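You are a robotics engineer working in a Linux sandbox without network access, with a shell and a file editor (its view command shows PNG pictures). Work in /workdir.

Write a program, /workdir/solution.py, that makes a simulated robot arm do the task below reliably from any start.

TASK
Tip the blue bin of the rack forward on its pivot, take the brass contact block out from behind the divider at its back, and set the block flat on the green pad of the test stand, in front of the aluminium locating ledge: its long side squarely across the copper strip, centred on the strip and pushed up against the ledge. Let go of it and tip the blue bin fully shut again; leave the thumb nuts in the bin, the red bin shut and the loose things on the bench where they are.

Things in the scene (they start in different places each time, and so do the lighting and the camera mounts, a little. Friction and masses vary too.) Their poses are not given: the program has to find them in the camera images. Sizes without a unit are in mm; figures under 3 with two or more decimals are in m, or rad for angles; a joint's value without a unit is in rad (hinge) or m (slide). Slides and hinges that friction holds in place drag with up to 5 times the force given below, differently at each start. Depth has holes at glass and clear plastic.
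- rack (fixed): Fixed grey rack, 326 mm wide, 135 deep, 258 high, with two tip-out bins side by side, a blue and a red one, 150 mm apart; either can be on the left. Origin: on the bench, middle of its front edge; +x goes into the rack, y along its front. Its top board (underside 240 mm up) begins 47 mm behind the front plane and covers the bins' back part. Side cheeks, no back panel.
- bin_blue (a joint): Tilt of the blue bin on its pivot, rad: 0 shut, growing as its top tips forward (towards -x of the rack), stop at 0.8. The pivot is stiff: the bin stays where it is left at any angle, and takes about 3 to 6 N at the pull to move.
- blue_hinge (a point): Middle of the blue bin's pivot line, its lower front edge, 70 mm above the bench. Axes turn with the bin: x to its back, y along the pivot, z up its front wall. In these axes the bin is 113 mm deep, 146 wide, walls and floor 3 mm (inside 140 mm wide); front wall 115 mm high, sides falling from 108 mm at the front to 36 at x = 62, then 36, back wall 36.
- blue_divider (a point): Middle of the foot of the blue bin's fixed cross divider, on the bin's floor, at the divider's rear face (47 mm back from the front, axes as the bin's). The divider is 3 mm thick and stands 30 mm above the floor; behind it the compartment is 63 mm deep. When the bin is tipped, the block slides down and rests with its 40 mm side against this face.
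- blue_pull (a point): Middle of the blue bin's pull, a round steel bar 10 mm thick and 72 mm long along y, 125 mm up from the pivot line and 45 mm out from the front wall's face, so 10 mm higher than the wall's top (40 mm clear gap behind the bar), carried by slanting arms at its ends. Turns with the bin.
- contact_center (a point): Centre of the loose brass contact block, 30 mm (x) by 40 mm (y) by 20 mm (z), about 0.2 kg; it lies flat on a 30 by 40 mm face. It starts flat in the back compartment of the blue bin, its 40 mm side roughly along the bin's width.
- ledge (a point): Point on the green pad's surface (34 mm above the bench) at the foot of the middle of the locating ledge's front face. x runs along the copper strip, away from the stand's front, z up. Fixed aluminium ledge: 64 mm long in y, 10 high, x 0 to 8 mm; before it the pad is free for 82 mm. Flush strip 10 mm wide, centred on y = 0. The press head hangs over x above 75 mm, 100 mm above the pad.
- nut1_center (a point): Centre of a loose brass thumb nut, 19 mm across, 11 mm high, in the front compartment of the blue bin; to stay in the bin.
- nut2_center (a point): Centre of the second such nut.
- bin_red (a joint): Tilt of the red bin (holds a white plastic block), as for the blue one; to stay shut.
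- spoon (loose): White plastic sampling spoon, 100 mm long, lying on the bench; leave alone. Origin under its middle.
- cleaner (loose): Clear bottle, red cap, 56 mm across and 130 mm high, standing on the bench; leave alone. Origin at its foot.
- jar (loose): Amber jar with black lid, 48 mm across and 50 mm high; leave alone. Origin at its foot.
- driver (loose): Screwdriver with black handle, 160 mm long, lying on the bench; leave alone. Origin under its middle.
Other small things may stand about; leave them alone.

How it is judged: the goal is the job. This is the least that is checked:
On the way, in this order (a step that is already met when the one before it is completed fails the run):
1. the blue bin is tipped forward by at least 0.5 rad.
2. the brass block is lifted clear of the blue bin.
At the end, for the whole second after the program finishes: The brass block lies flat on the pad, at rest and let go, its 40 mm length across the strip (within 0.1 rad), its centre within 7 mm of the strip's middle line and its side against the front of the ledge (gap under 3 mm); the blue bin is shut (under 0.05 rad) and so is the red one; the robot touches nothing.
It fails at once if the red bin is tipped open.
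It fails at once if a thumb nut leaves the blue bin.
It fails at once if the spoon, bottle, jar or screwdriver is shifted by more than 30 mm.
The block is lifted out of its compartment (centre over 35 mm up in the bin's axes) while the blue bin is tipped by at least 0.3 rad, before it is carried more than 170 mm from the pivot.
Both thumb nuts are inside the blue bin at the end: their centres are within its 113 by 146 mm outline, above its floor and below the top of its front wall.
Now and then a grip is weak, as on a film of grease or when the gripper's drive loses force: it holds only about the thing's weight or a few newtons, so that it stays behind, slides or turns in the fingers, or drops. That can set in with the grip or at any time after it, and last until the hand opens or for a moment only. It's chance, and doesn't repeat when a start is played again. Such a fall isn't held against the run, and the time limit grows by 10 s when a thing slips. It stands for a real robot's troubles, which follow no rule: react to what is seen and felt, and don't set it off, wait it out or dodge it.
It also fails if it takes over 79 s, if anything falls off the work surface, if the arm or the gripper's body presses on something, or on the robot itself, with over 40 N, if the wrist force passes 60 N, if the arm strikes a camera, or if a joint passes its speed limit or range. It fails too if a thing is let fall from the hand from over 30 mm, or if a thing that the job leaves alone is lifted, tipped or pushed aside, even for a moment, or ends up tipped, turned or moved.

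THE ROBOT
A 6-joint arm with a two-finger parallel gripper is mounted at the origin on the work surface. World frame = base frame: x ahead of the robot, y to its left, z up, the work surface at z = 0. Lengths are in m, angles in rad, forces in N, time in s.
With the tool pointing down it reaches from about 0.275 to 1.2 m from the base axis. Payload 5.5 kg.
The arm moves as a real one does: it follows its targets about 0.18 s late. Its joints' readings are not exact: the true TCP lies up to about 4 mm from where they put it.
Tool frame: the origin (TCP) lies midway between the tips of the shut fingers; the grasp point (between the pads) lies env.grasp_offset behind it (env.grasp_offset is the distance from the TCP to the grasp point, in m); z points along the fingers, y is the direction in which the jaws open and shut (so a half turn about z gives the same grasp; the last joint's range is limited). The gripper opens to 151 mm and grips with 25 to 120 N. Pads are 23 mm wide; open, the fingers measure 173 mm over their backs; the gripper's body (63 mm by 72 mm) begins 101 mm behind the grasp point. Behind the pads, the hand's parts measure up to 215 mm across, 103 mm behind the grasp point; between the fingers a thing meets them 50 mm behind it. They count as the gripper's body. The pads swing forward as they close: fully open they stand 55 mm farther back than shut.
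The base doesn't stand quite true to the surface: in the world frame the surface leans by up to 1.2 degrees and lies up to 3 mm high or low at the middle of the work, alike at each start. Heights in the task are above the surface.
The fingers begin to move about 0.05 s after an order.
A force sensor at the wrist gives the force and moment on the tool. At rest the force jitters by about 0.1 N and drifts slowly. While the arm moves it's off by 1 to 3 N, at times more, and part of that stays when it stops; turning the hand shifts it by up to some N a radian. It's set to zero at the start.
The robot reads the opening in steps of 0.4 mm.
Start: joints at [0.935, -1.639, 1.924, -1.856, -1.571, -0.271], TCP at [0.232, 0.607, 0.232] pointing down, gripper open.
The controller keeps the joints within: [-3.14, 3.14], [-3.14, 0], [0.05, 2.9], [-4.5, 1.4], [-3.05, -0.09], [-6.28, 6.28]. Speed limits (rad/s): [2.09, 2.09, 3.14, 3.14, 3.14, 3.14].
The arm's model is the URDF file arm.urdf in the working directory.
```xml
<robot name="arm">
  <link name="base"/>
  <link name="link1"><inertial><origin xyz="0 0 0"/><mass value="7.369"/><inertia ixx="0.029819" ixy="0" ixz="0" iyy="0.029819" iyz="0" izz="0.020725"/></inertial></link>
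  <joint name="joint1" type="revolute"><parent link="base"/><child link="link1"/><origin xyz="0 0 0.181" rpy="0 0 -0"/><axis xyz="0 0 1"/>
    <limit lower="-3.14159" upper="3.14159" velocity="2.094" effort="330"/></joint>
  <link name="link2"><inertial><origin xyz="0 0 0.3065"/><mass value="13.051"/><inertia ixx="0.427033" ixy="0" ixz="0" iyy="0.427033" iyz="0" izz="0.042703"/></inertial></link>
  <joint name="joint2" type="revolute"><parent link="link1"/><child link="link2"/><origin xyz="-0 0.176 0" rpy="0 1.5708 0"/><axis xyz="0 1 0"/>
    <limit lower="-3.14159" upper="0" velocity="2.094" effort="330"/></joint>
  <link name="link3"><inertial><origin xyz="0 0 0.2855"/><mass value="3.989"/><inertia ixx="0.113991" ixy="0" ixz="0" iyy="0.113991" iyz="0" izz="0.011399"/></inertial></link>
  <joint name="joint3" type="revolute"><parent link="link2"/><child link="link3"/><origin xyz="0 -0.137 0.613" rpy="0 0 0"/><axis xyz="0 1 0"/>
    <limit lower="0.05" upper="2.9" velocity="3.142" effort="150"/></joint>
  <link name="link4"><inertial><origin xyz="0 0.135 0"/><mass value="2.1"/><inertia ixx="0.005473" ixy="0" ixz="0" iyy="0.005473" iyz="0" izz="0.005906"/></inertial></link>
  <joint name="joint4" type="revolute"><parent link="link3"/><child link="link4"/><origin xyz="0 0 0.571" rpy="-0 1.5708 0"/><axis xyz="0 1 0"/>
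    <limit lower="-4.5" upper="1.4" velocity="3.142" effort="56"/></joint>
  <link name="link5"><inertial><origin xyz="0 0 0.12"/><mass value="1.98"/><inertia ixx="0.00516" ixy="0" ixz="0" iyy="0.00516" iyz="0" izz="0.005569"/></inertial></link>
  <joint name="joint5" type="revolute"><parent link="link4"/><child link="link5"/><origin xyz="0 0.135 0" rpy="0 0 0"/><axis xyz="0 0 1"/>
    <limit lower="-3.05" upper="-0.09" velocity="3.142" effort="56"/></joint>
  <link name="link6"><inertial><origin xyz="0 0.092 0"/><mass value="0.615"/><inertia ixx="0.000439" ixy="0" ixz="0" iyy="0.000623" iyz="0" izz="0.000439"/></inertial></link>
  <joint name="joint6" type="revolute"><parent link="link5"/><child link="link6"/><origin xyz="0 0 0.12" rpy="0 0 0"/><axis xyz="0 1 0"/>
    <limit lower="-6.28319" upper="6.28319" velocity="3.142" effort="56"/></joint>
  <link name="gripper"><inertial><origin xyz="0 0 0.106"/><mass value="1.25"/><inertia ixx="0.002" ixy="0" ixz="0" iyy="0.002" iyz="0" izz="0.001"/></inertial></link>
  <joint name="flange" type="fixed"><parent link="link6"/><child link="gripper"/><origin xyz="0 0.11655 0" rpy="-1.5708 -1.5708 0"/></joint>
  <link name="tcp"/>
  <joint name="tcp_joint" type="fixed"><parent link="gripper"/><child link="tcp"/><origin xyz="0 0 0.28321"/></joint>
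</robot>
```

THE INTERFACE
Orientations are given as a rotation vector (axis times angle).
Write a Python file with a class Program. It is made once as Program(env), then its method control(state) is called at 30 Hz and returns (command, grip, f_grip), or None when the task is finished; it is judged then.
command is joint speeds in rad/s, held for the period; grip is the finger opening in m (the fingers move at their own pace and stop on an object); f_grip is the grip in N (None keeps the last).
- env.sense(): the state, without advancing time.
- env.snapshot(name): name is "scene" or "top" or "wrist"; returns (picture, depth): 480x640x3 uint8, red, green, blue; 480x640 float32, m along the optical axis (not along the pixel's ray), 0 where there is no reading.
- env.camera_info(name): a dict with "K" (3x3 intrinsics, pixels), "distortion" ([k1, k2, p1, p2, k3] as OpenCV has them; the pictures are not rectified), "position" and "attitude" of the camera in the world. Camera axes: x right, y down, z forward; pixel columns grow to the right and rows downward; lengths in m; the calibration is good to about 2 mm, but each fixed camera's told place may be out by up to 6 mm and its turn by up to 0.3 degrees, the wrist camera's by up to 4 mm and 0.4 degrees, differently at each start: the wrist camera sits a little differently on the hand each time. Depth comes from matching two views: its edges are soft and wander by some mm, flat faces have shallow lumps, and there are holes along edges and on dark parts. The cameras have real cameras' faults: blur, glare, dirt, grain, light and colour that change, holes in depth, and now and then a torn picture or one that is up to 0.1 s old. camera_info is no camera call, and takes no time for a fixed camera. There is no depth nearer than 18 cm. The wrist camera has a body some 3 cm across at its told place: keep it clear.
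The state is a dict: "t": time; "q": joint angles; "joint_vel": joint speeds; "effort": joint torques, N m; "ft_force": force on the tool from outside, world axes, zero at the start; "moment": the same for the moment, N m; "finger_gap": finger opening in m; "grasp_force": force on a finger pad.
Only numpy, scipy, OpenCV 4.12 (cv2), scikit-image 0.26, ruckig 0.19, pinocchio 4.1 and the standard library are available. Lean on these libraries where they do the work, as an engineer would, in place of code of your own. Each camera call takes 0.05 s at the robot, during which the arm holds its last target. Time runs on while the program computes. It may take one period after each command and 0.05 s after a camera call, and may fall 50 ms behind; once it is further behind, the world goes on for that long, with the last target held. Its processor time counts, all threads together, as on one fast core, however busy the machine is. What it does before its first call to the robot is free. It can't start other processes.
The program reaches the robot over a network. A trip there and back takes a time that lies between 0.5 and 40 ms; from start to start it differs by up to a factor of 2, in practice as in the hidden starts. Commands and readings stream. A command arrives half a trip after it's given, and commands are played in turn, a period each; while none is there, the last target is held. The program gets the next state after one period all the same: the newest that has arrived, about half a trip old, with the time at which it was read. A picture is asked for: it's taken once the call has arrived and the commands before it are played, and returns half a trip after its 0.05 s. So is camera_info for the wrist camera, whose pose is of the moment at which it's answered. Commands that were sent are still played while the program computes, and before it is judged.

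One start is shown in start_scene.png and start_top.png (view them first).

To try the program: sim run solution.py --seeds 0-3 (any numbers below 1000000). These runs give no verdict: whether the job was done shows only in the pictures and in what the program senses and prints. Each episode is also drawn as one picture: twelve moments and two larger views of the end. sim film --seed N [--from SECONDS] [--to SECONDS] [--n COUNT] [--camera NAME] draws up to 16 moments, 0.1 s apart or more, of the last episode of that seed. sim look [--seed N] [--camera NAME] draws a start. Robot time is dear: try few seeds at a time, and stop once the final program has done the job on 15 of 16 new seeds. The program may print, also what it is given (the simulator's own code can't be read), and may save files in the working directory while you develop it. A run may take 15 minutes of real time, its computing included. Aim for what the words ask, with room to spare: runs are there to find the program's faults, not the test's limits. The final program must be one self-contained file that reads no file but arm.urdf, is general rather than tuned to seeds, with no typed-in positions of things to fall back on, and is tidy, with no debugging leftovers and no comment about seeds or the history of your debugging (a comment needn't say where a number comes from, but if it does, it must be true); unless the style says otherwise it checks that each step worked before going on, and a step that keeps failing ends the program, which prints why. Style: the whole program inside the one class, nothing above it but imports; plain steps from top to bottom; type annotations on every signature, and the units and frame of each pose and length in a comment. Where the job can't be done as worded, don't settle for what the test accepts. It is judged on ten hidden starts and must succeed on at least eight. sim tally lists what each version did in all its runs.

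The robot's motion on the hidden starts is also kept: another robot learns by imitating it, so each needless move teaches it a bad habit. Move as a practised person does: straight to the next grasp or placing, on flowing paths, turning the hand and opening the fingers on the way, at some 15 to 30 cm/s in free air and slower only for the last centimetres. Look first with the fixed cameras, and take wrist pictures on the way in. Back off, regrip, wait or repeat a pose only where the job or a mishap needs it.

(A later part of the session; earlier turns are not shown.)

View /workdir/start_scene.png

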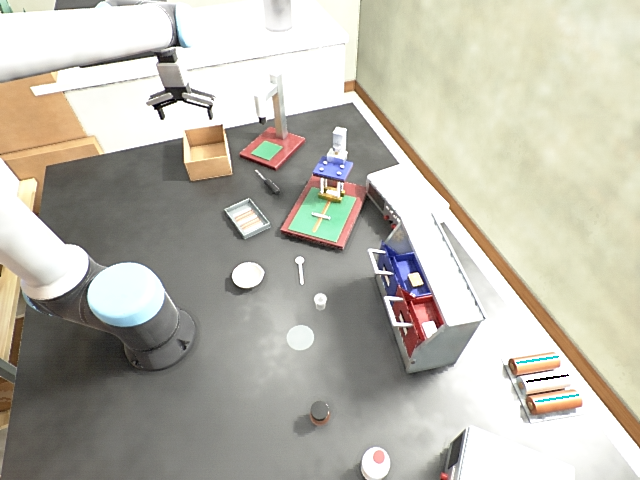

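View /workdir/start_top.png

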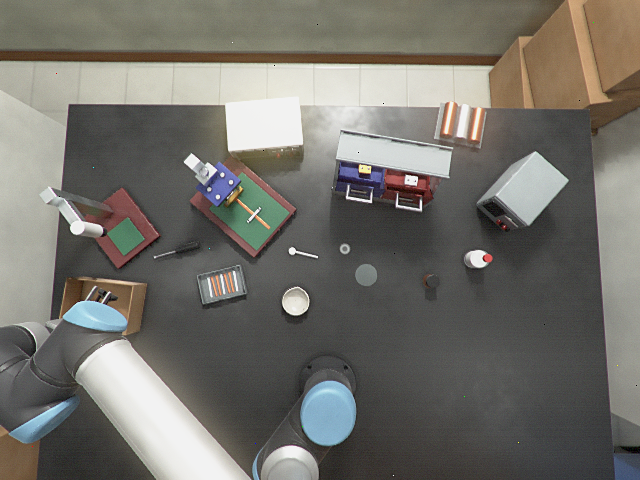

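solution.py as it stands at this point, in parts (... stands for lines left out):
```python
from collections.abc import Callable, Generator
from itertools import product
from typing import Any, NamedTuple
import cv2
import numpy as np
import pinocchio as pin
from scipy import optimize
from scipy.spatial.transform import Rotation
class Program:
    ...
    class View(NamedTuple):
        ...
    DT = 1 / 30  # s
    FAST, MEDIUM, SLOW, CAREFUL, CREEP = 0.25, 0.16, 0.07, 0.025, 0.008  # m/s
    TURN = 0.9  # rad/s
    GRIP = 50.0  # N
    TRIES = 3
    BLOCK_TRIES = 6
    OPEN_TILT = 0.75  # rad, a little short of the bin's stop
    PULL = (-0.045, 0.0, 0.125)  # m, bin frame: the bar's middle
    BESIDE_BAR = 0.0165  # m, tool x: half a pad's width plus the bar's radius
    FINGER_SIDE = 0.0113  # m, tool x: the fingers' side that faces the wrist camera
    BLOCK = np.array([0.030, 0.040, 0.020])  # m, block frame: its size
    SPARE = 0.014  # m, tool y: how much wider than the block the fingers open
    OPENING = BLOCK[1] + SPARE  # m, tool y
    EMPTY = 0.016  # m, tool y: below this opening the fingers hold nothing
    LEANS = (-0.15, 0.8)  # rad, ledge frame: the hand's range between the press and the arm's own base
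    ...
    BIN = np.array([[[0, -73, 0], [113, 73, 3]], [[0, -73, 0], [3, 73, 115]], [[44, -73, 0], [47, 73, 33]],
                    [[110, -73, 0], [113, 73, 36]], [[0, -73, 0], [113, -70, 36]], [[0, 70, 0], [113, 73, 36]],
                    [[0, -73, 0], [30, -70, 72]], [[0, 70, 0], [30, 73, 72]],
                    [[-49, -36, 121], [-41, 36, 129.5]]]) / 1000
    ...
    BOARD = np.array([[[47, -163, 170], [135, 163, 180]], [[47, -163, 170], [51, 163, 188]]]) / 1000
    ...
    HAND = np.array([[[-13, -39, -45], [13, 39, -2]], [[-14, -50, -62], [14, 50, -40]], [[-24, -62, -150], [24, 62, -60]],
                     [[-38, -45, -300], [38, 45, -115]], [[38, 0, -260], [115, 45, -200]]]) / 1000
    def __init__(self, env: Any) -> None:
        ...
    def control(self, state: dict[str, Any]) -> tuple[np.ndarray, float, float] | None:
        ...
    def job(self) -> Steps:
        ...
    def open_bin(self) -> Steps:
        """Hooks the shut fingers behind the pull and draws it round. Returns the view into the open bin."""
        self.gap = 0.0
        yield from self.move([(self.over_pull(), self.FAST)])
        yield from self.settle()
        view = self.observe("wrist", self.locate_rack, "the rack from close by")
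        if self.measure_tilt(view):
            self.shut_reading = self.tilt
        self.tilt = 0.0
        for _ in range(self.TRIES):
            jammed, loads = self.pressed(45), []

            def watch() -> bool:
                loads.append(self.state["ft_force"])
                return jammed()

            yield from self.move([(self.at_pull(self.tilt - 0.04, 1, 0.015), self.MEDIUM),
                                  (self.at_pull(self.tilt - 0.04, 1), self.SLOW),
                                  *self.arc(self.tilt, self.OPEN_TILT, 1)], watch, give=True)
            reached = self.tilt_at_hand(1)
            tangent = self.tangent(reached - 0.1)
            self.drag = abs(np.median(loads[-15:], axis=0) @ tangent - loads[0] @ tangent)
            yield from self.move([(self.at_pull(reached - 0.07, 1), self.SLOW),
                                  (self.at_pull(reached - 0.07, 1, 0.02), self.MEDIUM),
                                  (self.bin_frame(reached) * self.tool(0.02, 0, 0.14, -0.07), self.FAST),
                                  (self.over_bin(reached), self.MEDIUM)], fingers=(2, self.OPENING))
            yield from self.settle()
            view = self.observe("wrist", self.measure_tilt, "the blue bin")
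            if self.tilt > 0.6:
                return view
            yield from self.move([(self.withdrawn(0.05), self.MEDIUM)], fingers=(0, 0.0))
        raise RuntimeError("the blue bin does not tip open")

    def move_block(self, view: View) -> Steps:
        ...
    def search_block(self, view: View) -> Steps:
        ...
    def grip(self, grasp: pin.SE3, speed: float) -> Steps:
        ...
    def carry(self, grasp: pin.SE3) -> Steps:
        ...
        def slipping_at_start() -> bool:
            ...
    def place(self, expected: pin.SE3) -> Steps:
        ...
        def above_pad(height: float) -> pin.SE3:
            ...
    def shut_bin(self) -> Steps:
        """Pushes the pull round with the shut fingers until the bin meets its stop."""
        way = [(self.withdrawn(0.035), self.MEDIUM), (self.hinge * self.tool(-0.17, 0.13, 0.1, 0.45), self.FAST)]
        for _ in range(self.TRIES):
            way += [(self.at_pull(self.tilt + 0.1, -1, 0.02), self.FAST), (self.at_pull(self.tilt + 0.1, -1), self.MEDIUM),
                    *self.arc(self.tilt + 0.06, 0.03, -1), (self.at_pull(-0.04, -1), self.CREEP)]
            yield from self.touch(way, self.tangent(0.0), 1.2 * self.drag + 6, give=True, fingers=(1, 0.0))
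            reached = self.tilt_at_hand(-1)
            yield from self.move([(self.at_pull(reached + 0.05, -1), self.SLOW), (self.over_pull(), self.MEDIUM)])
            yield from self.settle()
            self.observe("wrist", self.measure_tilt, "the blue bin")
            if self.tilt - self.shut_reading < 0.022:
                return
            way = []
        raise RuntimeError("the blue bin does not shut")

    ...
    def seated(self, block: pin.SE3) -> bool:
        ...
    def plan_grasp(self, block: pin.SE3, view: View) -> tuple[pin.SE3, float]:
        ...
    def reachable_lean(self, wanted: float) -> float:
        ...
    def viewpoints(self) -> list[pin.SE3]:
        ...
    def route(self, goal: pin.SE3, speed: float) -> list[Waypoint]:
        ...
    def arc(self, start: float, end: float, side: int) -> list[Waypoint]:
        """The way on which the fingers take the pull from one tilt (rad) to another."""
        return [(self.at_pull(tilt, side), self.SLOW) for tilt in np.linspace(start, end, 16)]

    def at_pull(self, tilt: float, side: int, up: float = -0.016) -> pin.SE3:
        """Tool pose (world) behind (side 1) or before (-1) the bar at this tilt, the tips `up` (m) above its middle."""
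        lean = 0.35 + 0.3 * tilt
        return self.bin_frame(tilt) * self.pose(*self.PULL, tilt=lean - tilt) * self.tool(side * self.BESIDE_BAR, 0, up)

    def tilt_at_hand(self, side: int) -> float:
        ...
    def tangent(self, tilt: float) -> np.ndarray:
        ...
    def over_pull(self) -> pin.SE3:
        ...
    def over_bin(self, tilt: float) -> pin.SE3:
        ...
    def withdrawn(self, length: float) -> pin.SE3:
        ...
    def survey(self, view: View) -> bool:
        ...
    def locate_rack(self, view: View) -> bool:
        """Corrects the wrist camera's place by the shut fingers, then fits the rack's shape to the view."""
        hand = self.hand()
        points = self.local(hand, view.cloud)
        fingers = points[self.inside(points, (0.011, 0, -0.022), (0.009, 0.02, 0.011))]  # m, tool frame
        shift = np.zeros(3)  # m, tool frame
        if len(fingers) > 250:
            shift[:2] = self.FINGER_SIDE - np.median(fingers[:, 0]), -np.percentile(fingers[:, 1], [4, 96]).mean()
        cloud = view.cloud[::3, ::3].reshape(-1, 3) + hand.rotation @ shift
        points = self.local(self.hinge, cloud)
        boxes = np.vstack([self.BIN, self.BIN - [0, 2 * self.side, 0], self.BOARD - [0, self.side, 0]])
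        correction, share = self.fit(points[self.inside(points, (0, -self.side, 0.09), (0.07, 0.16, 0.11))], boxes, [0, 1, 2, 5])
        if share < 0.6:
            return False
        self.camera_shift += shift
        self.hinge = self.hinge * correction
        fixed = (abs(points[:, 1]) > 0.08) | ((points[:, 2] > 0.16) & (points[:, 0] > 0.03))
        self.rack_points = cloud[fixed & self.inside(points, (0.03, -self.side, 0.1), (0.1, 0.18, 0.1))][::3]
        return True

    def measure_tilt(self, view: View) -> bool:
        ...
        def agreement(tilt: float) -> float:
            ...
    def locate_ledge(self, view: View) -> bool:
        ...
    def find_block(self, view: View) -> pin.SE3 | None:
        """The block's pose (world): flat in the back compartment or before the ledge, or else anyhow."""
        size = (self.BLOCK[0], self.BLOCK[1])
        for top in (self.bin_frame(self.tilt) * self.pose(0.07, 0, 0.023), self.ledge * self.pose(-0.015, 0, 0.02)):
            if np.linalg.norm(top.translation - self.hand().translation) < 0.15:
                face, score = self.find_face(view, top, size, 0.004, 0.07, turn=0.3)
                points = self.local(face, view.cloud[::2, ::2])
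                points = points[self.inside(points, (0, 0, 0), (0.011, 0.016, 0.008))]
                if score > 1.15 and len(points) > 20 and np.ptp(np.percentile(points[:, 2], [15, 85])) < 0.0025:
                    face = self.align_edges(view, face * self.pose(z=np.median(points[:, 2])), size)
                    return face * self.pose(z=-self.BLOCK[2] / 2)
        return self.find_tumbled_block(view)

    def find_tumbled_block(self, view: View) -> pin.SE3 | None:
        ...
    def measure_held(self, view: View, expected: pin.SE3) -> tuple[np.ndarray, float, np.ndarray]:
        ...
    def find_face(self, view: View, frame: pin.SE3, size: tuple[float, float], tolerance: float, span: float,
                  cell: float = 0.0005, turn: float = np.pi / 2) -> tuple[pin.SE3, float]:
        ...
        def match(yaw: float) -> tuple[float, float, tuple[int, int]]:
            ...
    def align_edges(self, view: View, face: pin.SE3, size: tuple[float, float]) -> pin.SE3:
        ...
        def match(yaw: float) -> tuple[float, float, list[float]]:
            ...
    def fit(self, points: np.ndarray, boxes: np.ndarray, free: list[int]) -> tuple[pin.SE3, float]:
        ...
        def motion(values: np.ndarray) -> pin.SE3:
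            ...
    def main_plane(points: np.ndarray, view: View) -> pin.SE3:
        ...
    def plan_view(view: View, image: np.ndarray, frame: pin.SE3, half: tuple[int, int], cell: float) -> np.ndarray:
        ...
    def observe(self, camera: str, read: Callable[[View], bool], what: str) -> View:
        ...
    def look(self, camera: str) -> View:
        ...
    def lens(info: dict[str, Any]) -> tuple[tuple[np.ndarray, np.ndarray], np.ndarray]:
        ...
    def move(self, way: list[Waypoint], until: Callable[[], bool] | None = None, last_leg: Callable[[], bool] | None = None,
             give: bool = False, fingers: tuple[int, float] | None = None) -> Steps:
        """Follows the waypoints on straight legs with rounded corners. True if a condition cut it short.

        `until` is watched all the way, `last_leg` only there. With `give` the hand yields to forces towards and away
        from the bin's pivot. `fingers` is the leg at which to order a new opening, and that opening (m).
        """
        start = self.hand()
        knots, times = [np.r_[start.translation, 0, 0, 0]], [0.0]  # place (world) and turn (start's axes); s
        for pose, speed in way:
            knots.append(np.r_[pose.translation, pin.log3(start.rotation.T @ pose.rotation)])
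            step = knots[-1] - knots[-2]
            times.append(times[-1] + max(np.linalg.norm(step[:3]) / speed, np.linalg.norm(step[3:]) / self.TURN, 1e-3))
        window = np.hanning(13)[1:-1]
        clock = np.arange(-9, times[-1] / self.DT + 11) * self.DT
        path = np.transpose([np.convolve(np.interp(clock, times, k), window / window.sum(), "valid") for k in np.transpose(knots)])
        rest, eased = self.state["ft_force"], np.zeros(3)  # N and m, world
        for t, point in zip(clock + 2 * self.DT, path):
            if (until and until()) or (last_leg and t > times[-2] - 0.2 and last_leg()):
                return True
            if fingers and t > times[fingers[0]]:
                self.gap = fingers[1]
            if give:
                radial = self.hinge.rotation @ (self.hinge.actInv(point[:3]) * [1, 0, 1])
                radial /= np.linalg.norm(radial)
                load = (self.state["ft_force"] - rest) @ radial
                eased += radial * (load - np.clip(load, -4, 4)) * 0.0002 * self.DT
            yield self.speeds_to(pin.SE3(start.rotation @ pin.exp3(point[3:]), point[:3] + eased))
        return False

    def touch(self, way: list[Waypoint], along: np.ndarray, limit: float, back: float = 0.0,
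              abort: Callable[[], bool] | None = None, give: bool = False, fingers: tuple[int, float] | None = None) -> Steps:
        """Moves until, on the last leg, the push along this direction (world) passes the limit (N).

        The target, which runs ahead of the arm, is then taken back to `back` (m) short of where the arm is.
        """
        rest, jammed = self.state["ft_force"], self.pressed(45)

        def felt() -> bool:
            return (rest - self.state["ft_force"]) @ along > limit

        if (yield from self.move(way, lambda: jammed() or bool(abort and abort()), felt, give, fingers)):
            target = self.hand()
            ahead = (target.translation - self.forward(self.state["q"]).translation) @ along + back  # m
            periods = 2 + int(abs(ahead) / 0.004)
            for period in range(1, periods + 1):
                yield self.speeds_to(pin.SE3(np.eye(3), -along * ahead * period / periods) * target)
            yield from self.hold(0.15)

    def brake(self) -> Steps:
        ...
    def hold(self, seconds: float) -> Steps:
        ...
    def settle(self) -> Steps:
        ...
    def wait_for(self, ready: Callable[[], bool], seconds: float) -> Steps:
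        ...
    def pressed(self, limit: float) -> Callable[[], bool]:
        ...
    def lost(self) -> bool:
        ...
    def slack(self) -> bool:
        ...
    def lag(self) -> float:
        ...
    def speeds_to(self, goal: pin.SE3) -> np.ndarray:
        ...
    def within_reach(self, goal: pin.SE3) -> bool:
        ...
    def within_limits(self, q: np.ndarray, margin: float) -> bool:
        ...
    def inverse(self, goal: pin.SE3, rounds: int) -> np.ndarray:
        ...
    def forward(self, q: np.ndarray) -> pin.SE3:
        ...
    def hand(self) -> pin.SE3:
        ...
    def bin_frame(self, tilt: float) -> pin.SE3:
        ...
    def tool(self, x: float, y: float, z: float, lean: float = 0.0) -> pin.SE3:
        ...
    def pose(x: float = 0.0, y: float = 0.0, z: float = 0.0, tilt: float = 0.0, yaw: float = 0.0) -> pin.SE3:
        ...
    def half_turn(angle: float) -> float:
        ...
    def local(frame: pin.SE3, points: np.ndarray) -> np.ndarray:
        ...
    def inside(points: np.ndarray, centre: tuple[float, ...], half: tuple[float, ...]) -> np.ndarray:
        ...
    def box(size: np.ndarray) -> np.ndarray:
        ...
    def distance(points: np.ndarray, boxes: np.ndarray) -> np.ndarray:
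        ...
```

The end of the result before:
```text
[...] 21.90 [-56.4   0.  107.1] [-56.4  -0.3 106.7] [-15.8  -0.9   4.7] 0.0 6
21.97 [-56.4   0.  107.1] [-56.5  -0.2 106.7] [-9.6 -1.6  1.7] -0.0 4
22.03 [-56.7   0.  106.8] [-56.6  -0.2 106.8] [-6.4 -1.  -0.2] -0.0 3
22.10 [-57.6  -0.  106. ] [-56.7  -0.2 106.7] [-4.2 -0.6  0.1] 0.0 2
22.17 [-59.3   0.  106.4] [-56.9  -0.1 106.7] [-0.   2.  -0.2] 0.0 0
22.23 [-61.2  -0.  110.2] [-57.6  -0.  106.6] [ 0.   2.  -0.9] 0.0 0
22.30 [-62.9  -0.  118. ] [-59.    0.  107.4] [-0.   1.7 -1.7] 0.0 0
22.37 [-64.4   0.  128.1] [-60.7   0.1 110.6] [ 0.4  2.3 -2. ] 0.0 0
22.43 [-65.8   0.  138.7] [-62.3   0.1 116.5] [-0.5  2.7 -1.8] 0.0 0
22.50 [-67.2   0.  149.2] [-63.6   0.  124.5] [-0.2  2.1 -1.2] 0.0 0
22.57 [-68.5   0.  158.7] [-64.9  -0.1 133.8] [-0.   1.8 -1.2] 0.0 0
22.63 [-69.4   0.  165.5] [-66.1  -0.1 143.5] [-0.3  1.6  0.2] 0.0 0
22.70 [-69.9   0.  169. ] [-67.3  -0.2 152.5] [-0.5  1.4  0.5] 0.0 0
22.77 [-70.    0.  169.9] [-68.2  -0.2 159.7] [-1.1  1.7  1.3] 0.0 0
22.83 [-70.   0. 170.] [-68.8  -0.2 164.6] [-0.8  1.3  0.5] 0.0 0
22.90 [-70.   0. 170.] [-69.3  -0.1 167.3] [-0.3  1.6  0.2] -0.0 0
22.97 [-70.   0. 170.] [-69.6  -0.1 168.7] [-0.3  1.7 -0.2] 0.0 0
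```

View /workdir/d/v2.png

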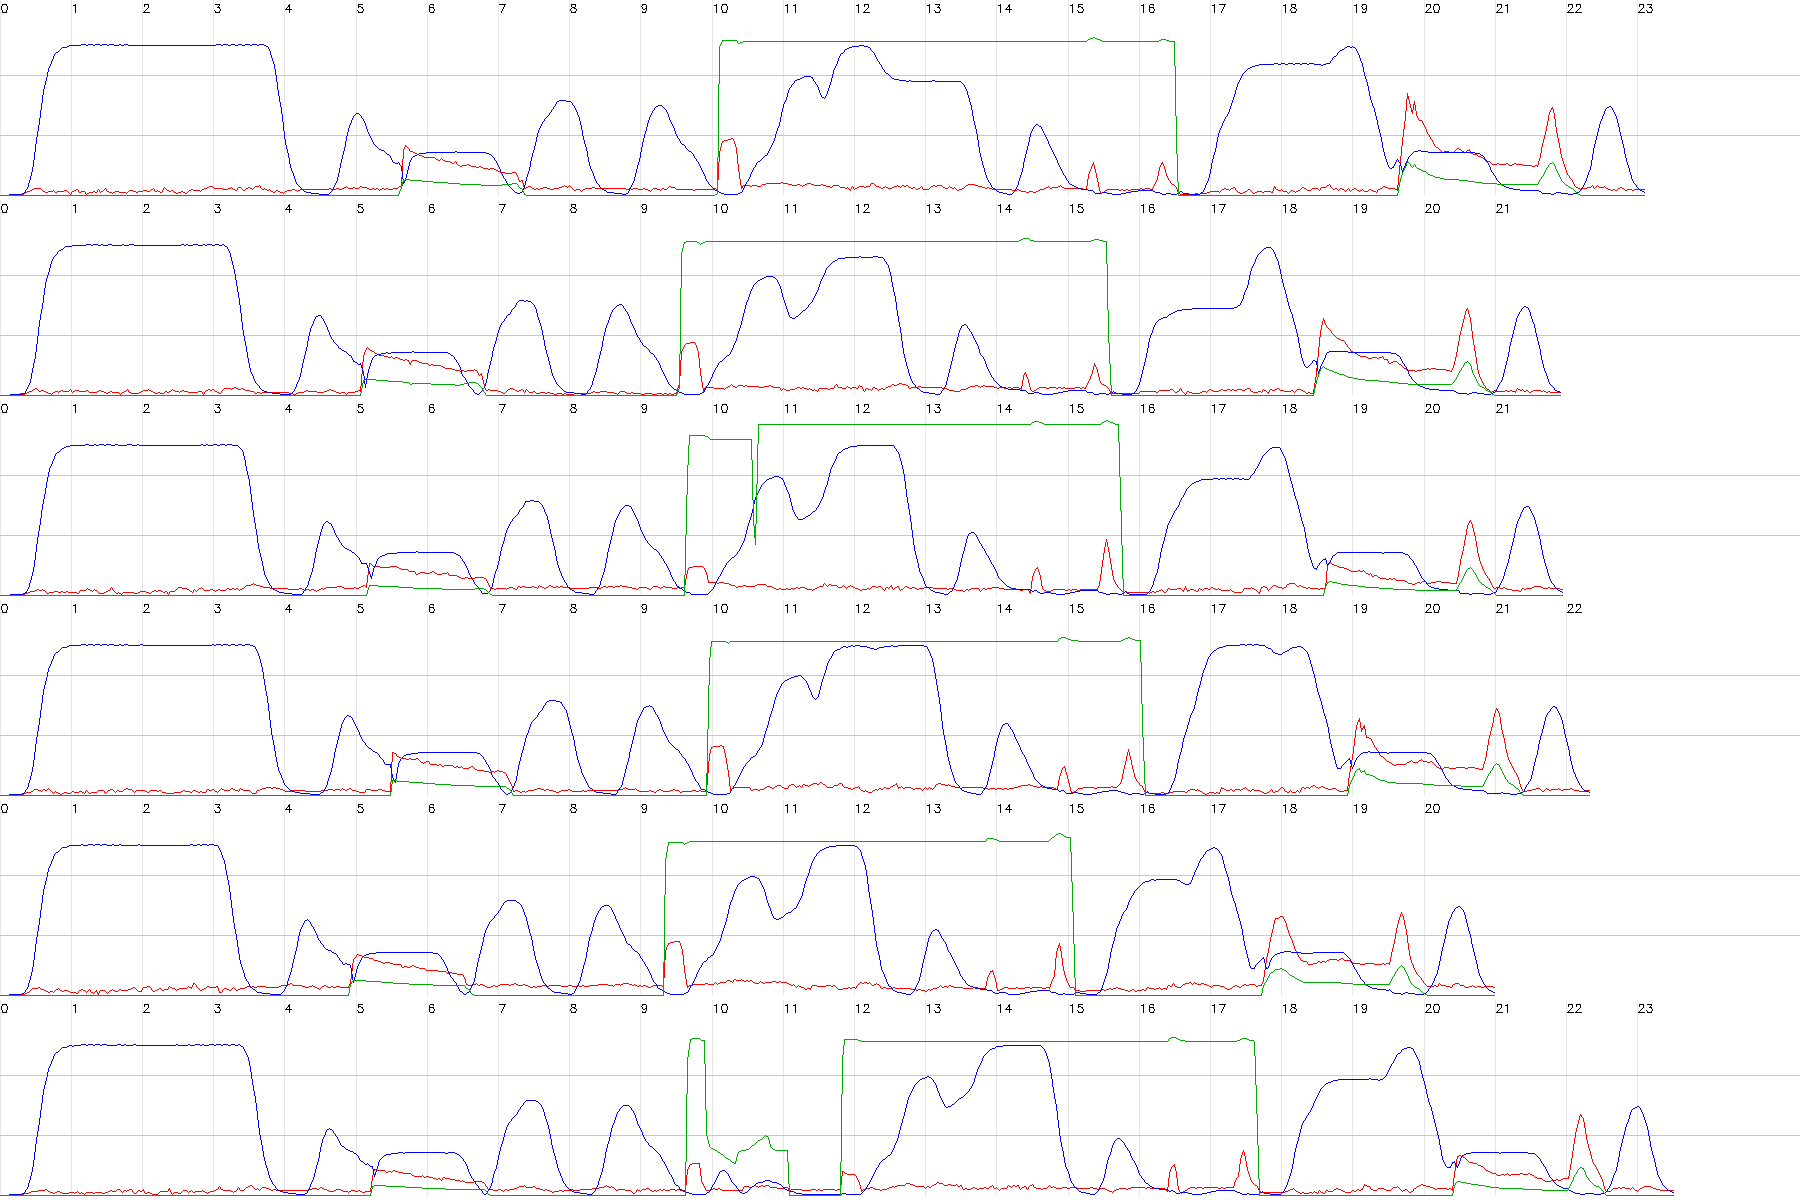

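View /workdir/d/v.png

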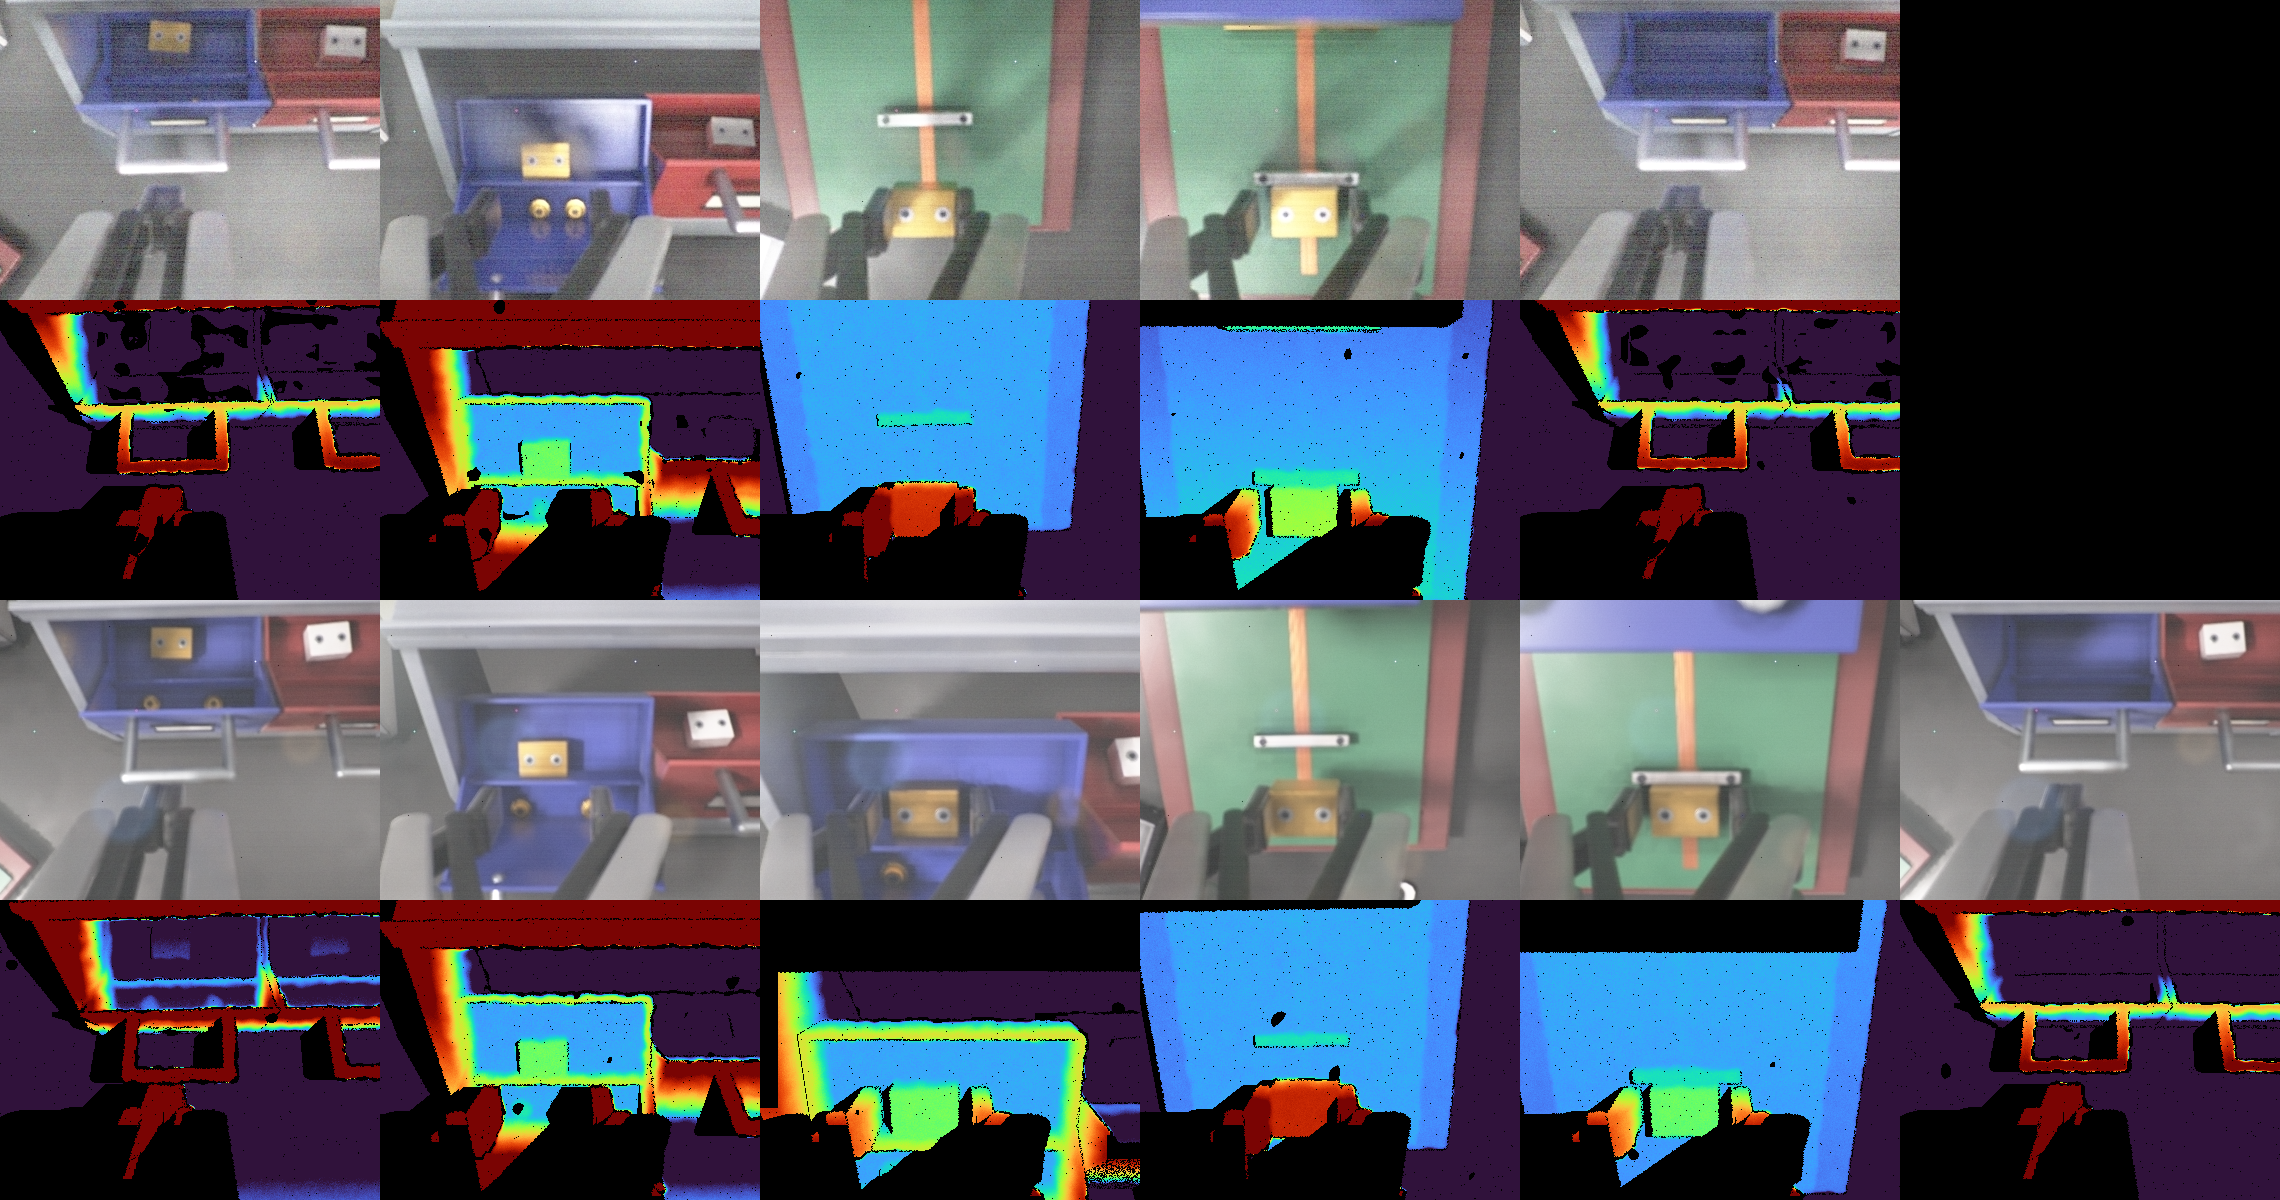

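```bash
cd /workdir; python3 - <<'E'
s=open("solution.py").read()
def R(a,b):
    global s
    assert s.count(a)==1,a
    s=s.replace(a,b)
R("""        way = [(self.withdrawn(0.035), self.MEDIUM), (self.hinge * self.tool(-0.17, 0.13, 0.1, 0.45), self.FAST)]
        for _ in range(self.TRIES):
            way += [(self.at_pull(self.tilt + 0.1, -1, 0.02), self.FAST), (self.at_pull(self.tilt + 0.1, -1), self.MEDIUM),
                    *self.arc(self.tilt + 0.06, 0.03, -1), (self.at_pull(-0.04, -1), self.CREEP)]
            yield from self.touch(way, self.tangent(0.0), 1.2 * self.drag + 6, give=True, fingers=(1, 0.0))
""","""        # Coming in from the side lets the fingers meet the bar along its own path; from above they would wedge it.
        way = [(self.withdrawn(0.05), self.MEDIUM), (self.hinge * self.tool(-0.145, 0.07, 0.04, 0.5), self.FAST)]
        for attempt in range(self.TRIES):
            way += [(self.at_pull(self.tilt + 0.13, -1), self.MEDIUM),
                    *self.arc(self.tilt + 0.13, 0.03, -1), (self.at_pull(-0.04, -1), self.CREEP)]
            at_stop = 1.15 * self.drag + 5 + 4 * attempt  # N
            yield from self.touch(way, self.tangent(0.0), at_stop, give=True, fingers=(1, 0.0))
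""")
R("""            way = []
        raise""","""            way = [(self.at_pull(self.tilt + 0.16, -1, 0.02), self.MEDIUM)]
        raise""")
R("""self.at_pull(self.tilt - 0.04, 1, 0.015), self.MEDIUM),
                                  (self.at_pull(self.tilt - 0.04, 1), self.SLOW),
                                  *self.arc(self.tilt, self.OPEN_TILT, 1)]""","""self.at_pull(self.tilt - 0.05, 1, 0.015), self.MEDIUM),
                                  *self.arc(self.tilt - 0.05, self.OPEN_TILT, 1)]""")
R("""from one tilt (rad) to another.\"\"\"
        return [(self.at_pull(tilt, side), self.SLOW) for tilt in np.linspace(start, end, 16)]""","""from one tilt (rad) to another, gathering speed.\"\"\"
        speeds = [self.SLOW, *np.minimum(np.linspace(0.035, 0.17, 19), self.SLOW)]  # m/s
        return [(self.at_pull(tilt, side), speed) for tilt, speed in zip(np.linspace(start, end, 20), speeds)]""")
R("lean = 0.35 + 0.3 * tilt","lean = 0.35 + 0.3 * min(tilt, self.OPEN_TILT)")
R("np.clip(load, -4, 4)","np.clip(load, -3, 3)")
s=s.replace("self.pressed(45)","self.pressed(48)")
R("if score > 1.15 and len(points) > 20","if score > 1.0 and len(points) > 80")
R("""            shift[:2] = self.FINGER_SIDE - np.median(fingers[:, 0]), -np.percentile(fingers[:, 1], [4, 96]).mean()
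""","""            backs = np.percentile(fingers[:, 1], [4, 96])  # m, tool y
            both_seen = abs(np.ptp(backs) - 0.019) < 0.002
            shift[:2] = self.FINGER_SIDE - np.median(fingers[:, 0]), -backs.mean() if both_seen else 0.0
""")
open("solution.py","w").write(s)
E
cat > mk.sh <<'E'
# mk.sh name delay : wrapper that drops the block once, delay s into the first carry
cat solution.py wrap.txt > $1
cat >> $1 <<F
    def tamper(s,r):
        if getattr(s,"n_carry",0)==1 and 0<s.state["t"]-s.t_carry-$2<0.25: return r[0],0.045,r[2]
        return r
F
E
sh mk.sh dropA.py 0.95; sh mk.sh dropB.py 2.0;  sim run dropA.py --seeds 10-11 ; sim run dropB.py --seeds 12-13
```

```text
seed 10: ran (37.23 s, 0.77 s of it while the program computed)
  peaks (forces smoothed over 0.04 s; joint_speed as a share of its limit): {'wrist_N': 22.92, 'joint_speed': 0.49}
  printed:
    4.5 rack True -0.075 [1.1 2.  3.9] [ 0.    -0.     0.006] [2.2 2.6 0. ]
    4.5 tilt True 0.03 drag 0.0
    8.9 tilt True 0.745 drag 6.4
    8.9 block bin [62.4 10.3 12.2] [-0.     0.     0.009] [1.42]
    12.2 CARRY False gap 0.0 f 0.0
    12.6 block bin [ 11.4 -22.   22.9] [-0.27  -1.416  0.269] [1.23, 1.45, 1.28]
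    12.6 grasp [ 2.6  0.  -1.4] [-1.617 -0.     2.694] [-0.   -0.31 -0.95]
    19.8 ledge True [4.2 1.5 1.4] [ 0.    -0.     0.023] [1.67]
    19.8 held [0.4 0.  3.2] 0.945 [0.03 0.04 0.02]
    22.3 block ledge [-41.8   0.3   8.9] [ 0.    -0.     0.035] [1.48]
    22.3 grasp [ 0.3 -0.  -2. ] [-3.132 -0.    -0.249] [ 0.1   0.11 -0.99]
    27.1 ledge True [-0.   0.  -0.1] [-0.     0.    -0.003] [1.63]
    27.1 held [-0.   0.  -1.7] 0.149 [0.03 0.04 0.02]
    29.6 block ledge [-15.   -0.2   9.8] [0.    0.    0.013] [1.43]
    35.9 tilt True 0.01 drag 6.4
    Done: the block is against the ledge and the blue bin is shut.
    saved 8676330
seed 11: ran (22.32 s, 1.9 s of it while the program computed)
  peaks (forces smoothed over 0.04 s; joint_speed as a share of its limit): {'wrist_N': 17.5, 'joint_speed': 0.49}
  printed:
    3.8 rack True 0.075 [6.3 2.6 1.9] [ 0.     0.    -0.006] [ 2.4 -2.3  0. ]
    3.8 tilt True 0.025 drag 0.0
    8.3 tilt True 0.735 drag 8.4
    8.3 block bin [62.  -9.3 12.4] [ 0.    -0.     0.002] [1.38]
    11.6 CARRY False gap 0.0 f 0.0
    12.0 block bin [18.3 -0.7 27.7] [-0.437  0.925 -0.232] [1.56, 1.16, 1.29, 1.06, 1.0, 1.05]
    12.0 grasp [-1.7 -0.   2.5] [-3.004 -0.    -0.92 ] [ 0.16 -0.51 -0.84]
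    15.5 GRIP FAILED 0.000744 0.07247650296406505
    15.9 block ledge None [0.6, 1.09, 0.94, 1.01]
    15.9 block ledge None [0.54, 1.22, 1.12, 1.09]
    18.7 block ledge None [0.42, 0.94, 0.97, 1.21]
    18.7 block ledge None [0.41, 0.99, 0.88, 1.14]
    20.4 block bin [18.2 -1.1 27. ] [1.267 0.613 2.558] [0.67, 1.49, 1.18, 1.17]
    Stopped: the block lies where the hand cannot get at it.
    saved 8659184
seed 10 drawn, picture: /workdir/pics/film_30_10.png
seed 11 drawn, picture: /workdir/pics/film_30_11.png
2 run
seed 12: ran (42.93 s, 1.12 s of it while the program computed)
  peaks (forces smoothed over 0.04 s; joint_speed as a share of its limit): {'wrist_N': 25.09, 'joint_speed': 0.51}
  printed:
    4.1 rack True -0.075 [ 1.7 -1.4  4.8] [-0.    -0.     0.007] [-2.1 -0.3  0. ]
    4.1 tilt True 0.015 drag 0.0
    8.5 tilt True 0.745 drag 9.5
    8.5 block bin [61.  -1.  12.9] [-0.     0.     0.014] [1.54]
    12.9 CARRY False gap 0.0 f 0.0
    13.3 block ledge [ -94.9 -181.2   -9.6] [0.615 1.903 1.892] [1.04, 0.92, 0.82, 0.87, 1.14, 1.35, 1.02, 0.9, 0.96]
    13.3 grasp [-0.  -6.3 -1.8] [ 1.408 -1.408  1.067] [ 0.03 -0.3  -0.95]
    21.8 ledge True [2.2 0.2 3.5] [ 0.    -0.     0.013] [1.64]
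    21.8 held [ 1.2  0.  -1.2] 1.256 [0.04 0.03 0.02]
    24.7 block ledge [-45.3   0.6   7.6] [-0.004 -0.018 -1.564] [0.92, 1.42, 1.09, 1.16, 1.0, 0.89, 0.84, 1.01, 0.92, 0.92]
    24.7 grasp [-0.1 -0.  -6.5] [-3.141 -0.     0.034] [ 0.  0. -1.]
    32.3 ledge True [ 0.  -0.   0.1] [ 0. -0.  0.] [1.6]
    32.3 held [ 0.1  0.  -7.5] -0.007 [0.03 0.04 0.02]
    35.1 block ledge [-15.2   0.3   9.6] [ 0. -0.  0.] [1.33]
    41.5 tilt True 0.01 drag 9.5
    Done: the block is against the ledge and the blue bin is shut.
    saved 8721986
seed 13: ran (37.48 s, 1.04 s of it while the program computed)
  peaks (forces smoothed over 0.04 s; joint_speed as a share of its limit): {'wrist_N': 26.28, 'joint_speed': 0.44}
  printed:
    4.2 rack True -0.075 [-1.6 -5.7 -0.3] [ 0.    -0.     0.003] [-0.4 -2.7  0. ]
    4.2 tilt True 0.025 drag 0.0
    8.6 tilt True 0.765 drag 7.4
    8.6 block bin [62.3  9.3 10.9] [-0.    -0.     0.014] [1.38]
    12.9 CARRY False gap 0.0 f 0.0
    13.3 block ledge [ -55.  -188.2  -19.7] [-0.602 -1.474 -0.584] [0.36, 1.14, 1.04, 0.91, 1.06, 1.5, 1.34, 0.86, 1.18, 1.17]
    13.3 grasp [-5.3 -0.  -3.7] [ 2.784  0.    -1.456] [ 0.57 -0.01 -0.83]
    20.8 ledge True [ 1.   0.2 -1.1] [-0.    -0.     0.007] [1.66]
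    20.8 held [-2.4  0.  -5.7] -0.975 [0.03 0.04 0.02]
    22.4 block ledge [-31.2   0.4  16.6] [-0.654 -0.001  3.055] [0.44, 1.26, 0.92, 1.03]
    22.4 grasp [ 0.   0.  -6.5] [-0.    -3.142 -0.   ] [ 0.29  0.28 -0.92]
    27.3 ledge True [-0.5  0.  -0.1] [-0.    -0.    -0.003] [1.63]
    27.3 held [-0.   0.   2.5] 0.421 [0.03 0.04 0.02]
    30.0 block ledge [-16.8   0.2   9.7] [-0.    -0.     0.009] [1.47]
    36.1 tilt True 0.01 drag 7.4
    Done: the block is against the ledge and the blue bin is shut.
    saved 8715786
seed 12 drawn, picture: /workdir/pics/film_32_12.png
seed 13 drawn, picture: /workdir/pics/film_32_13.png
2 run
```

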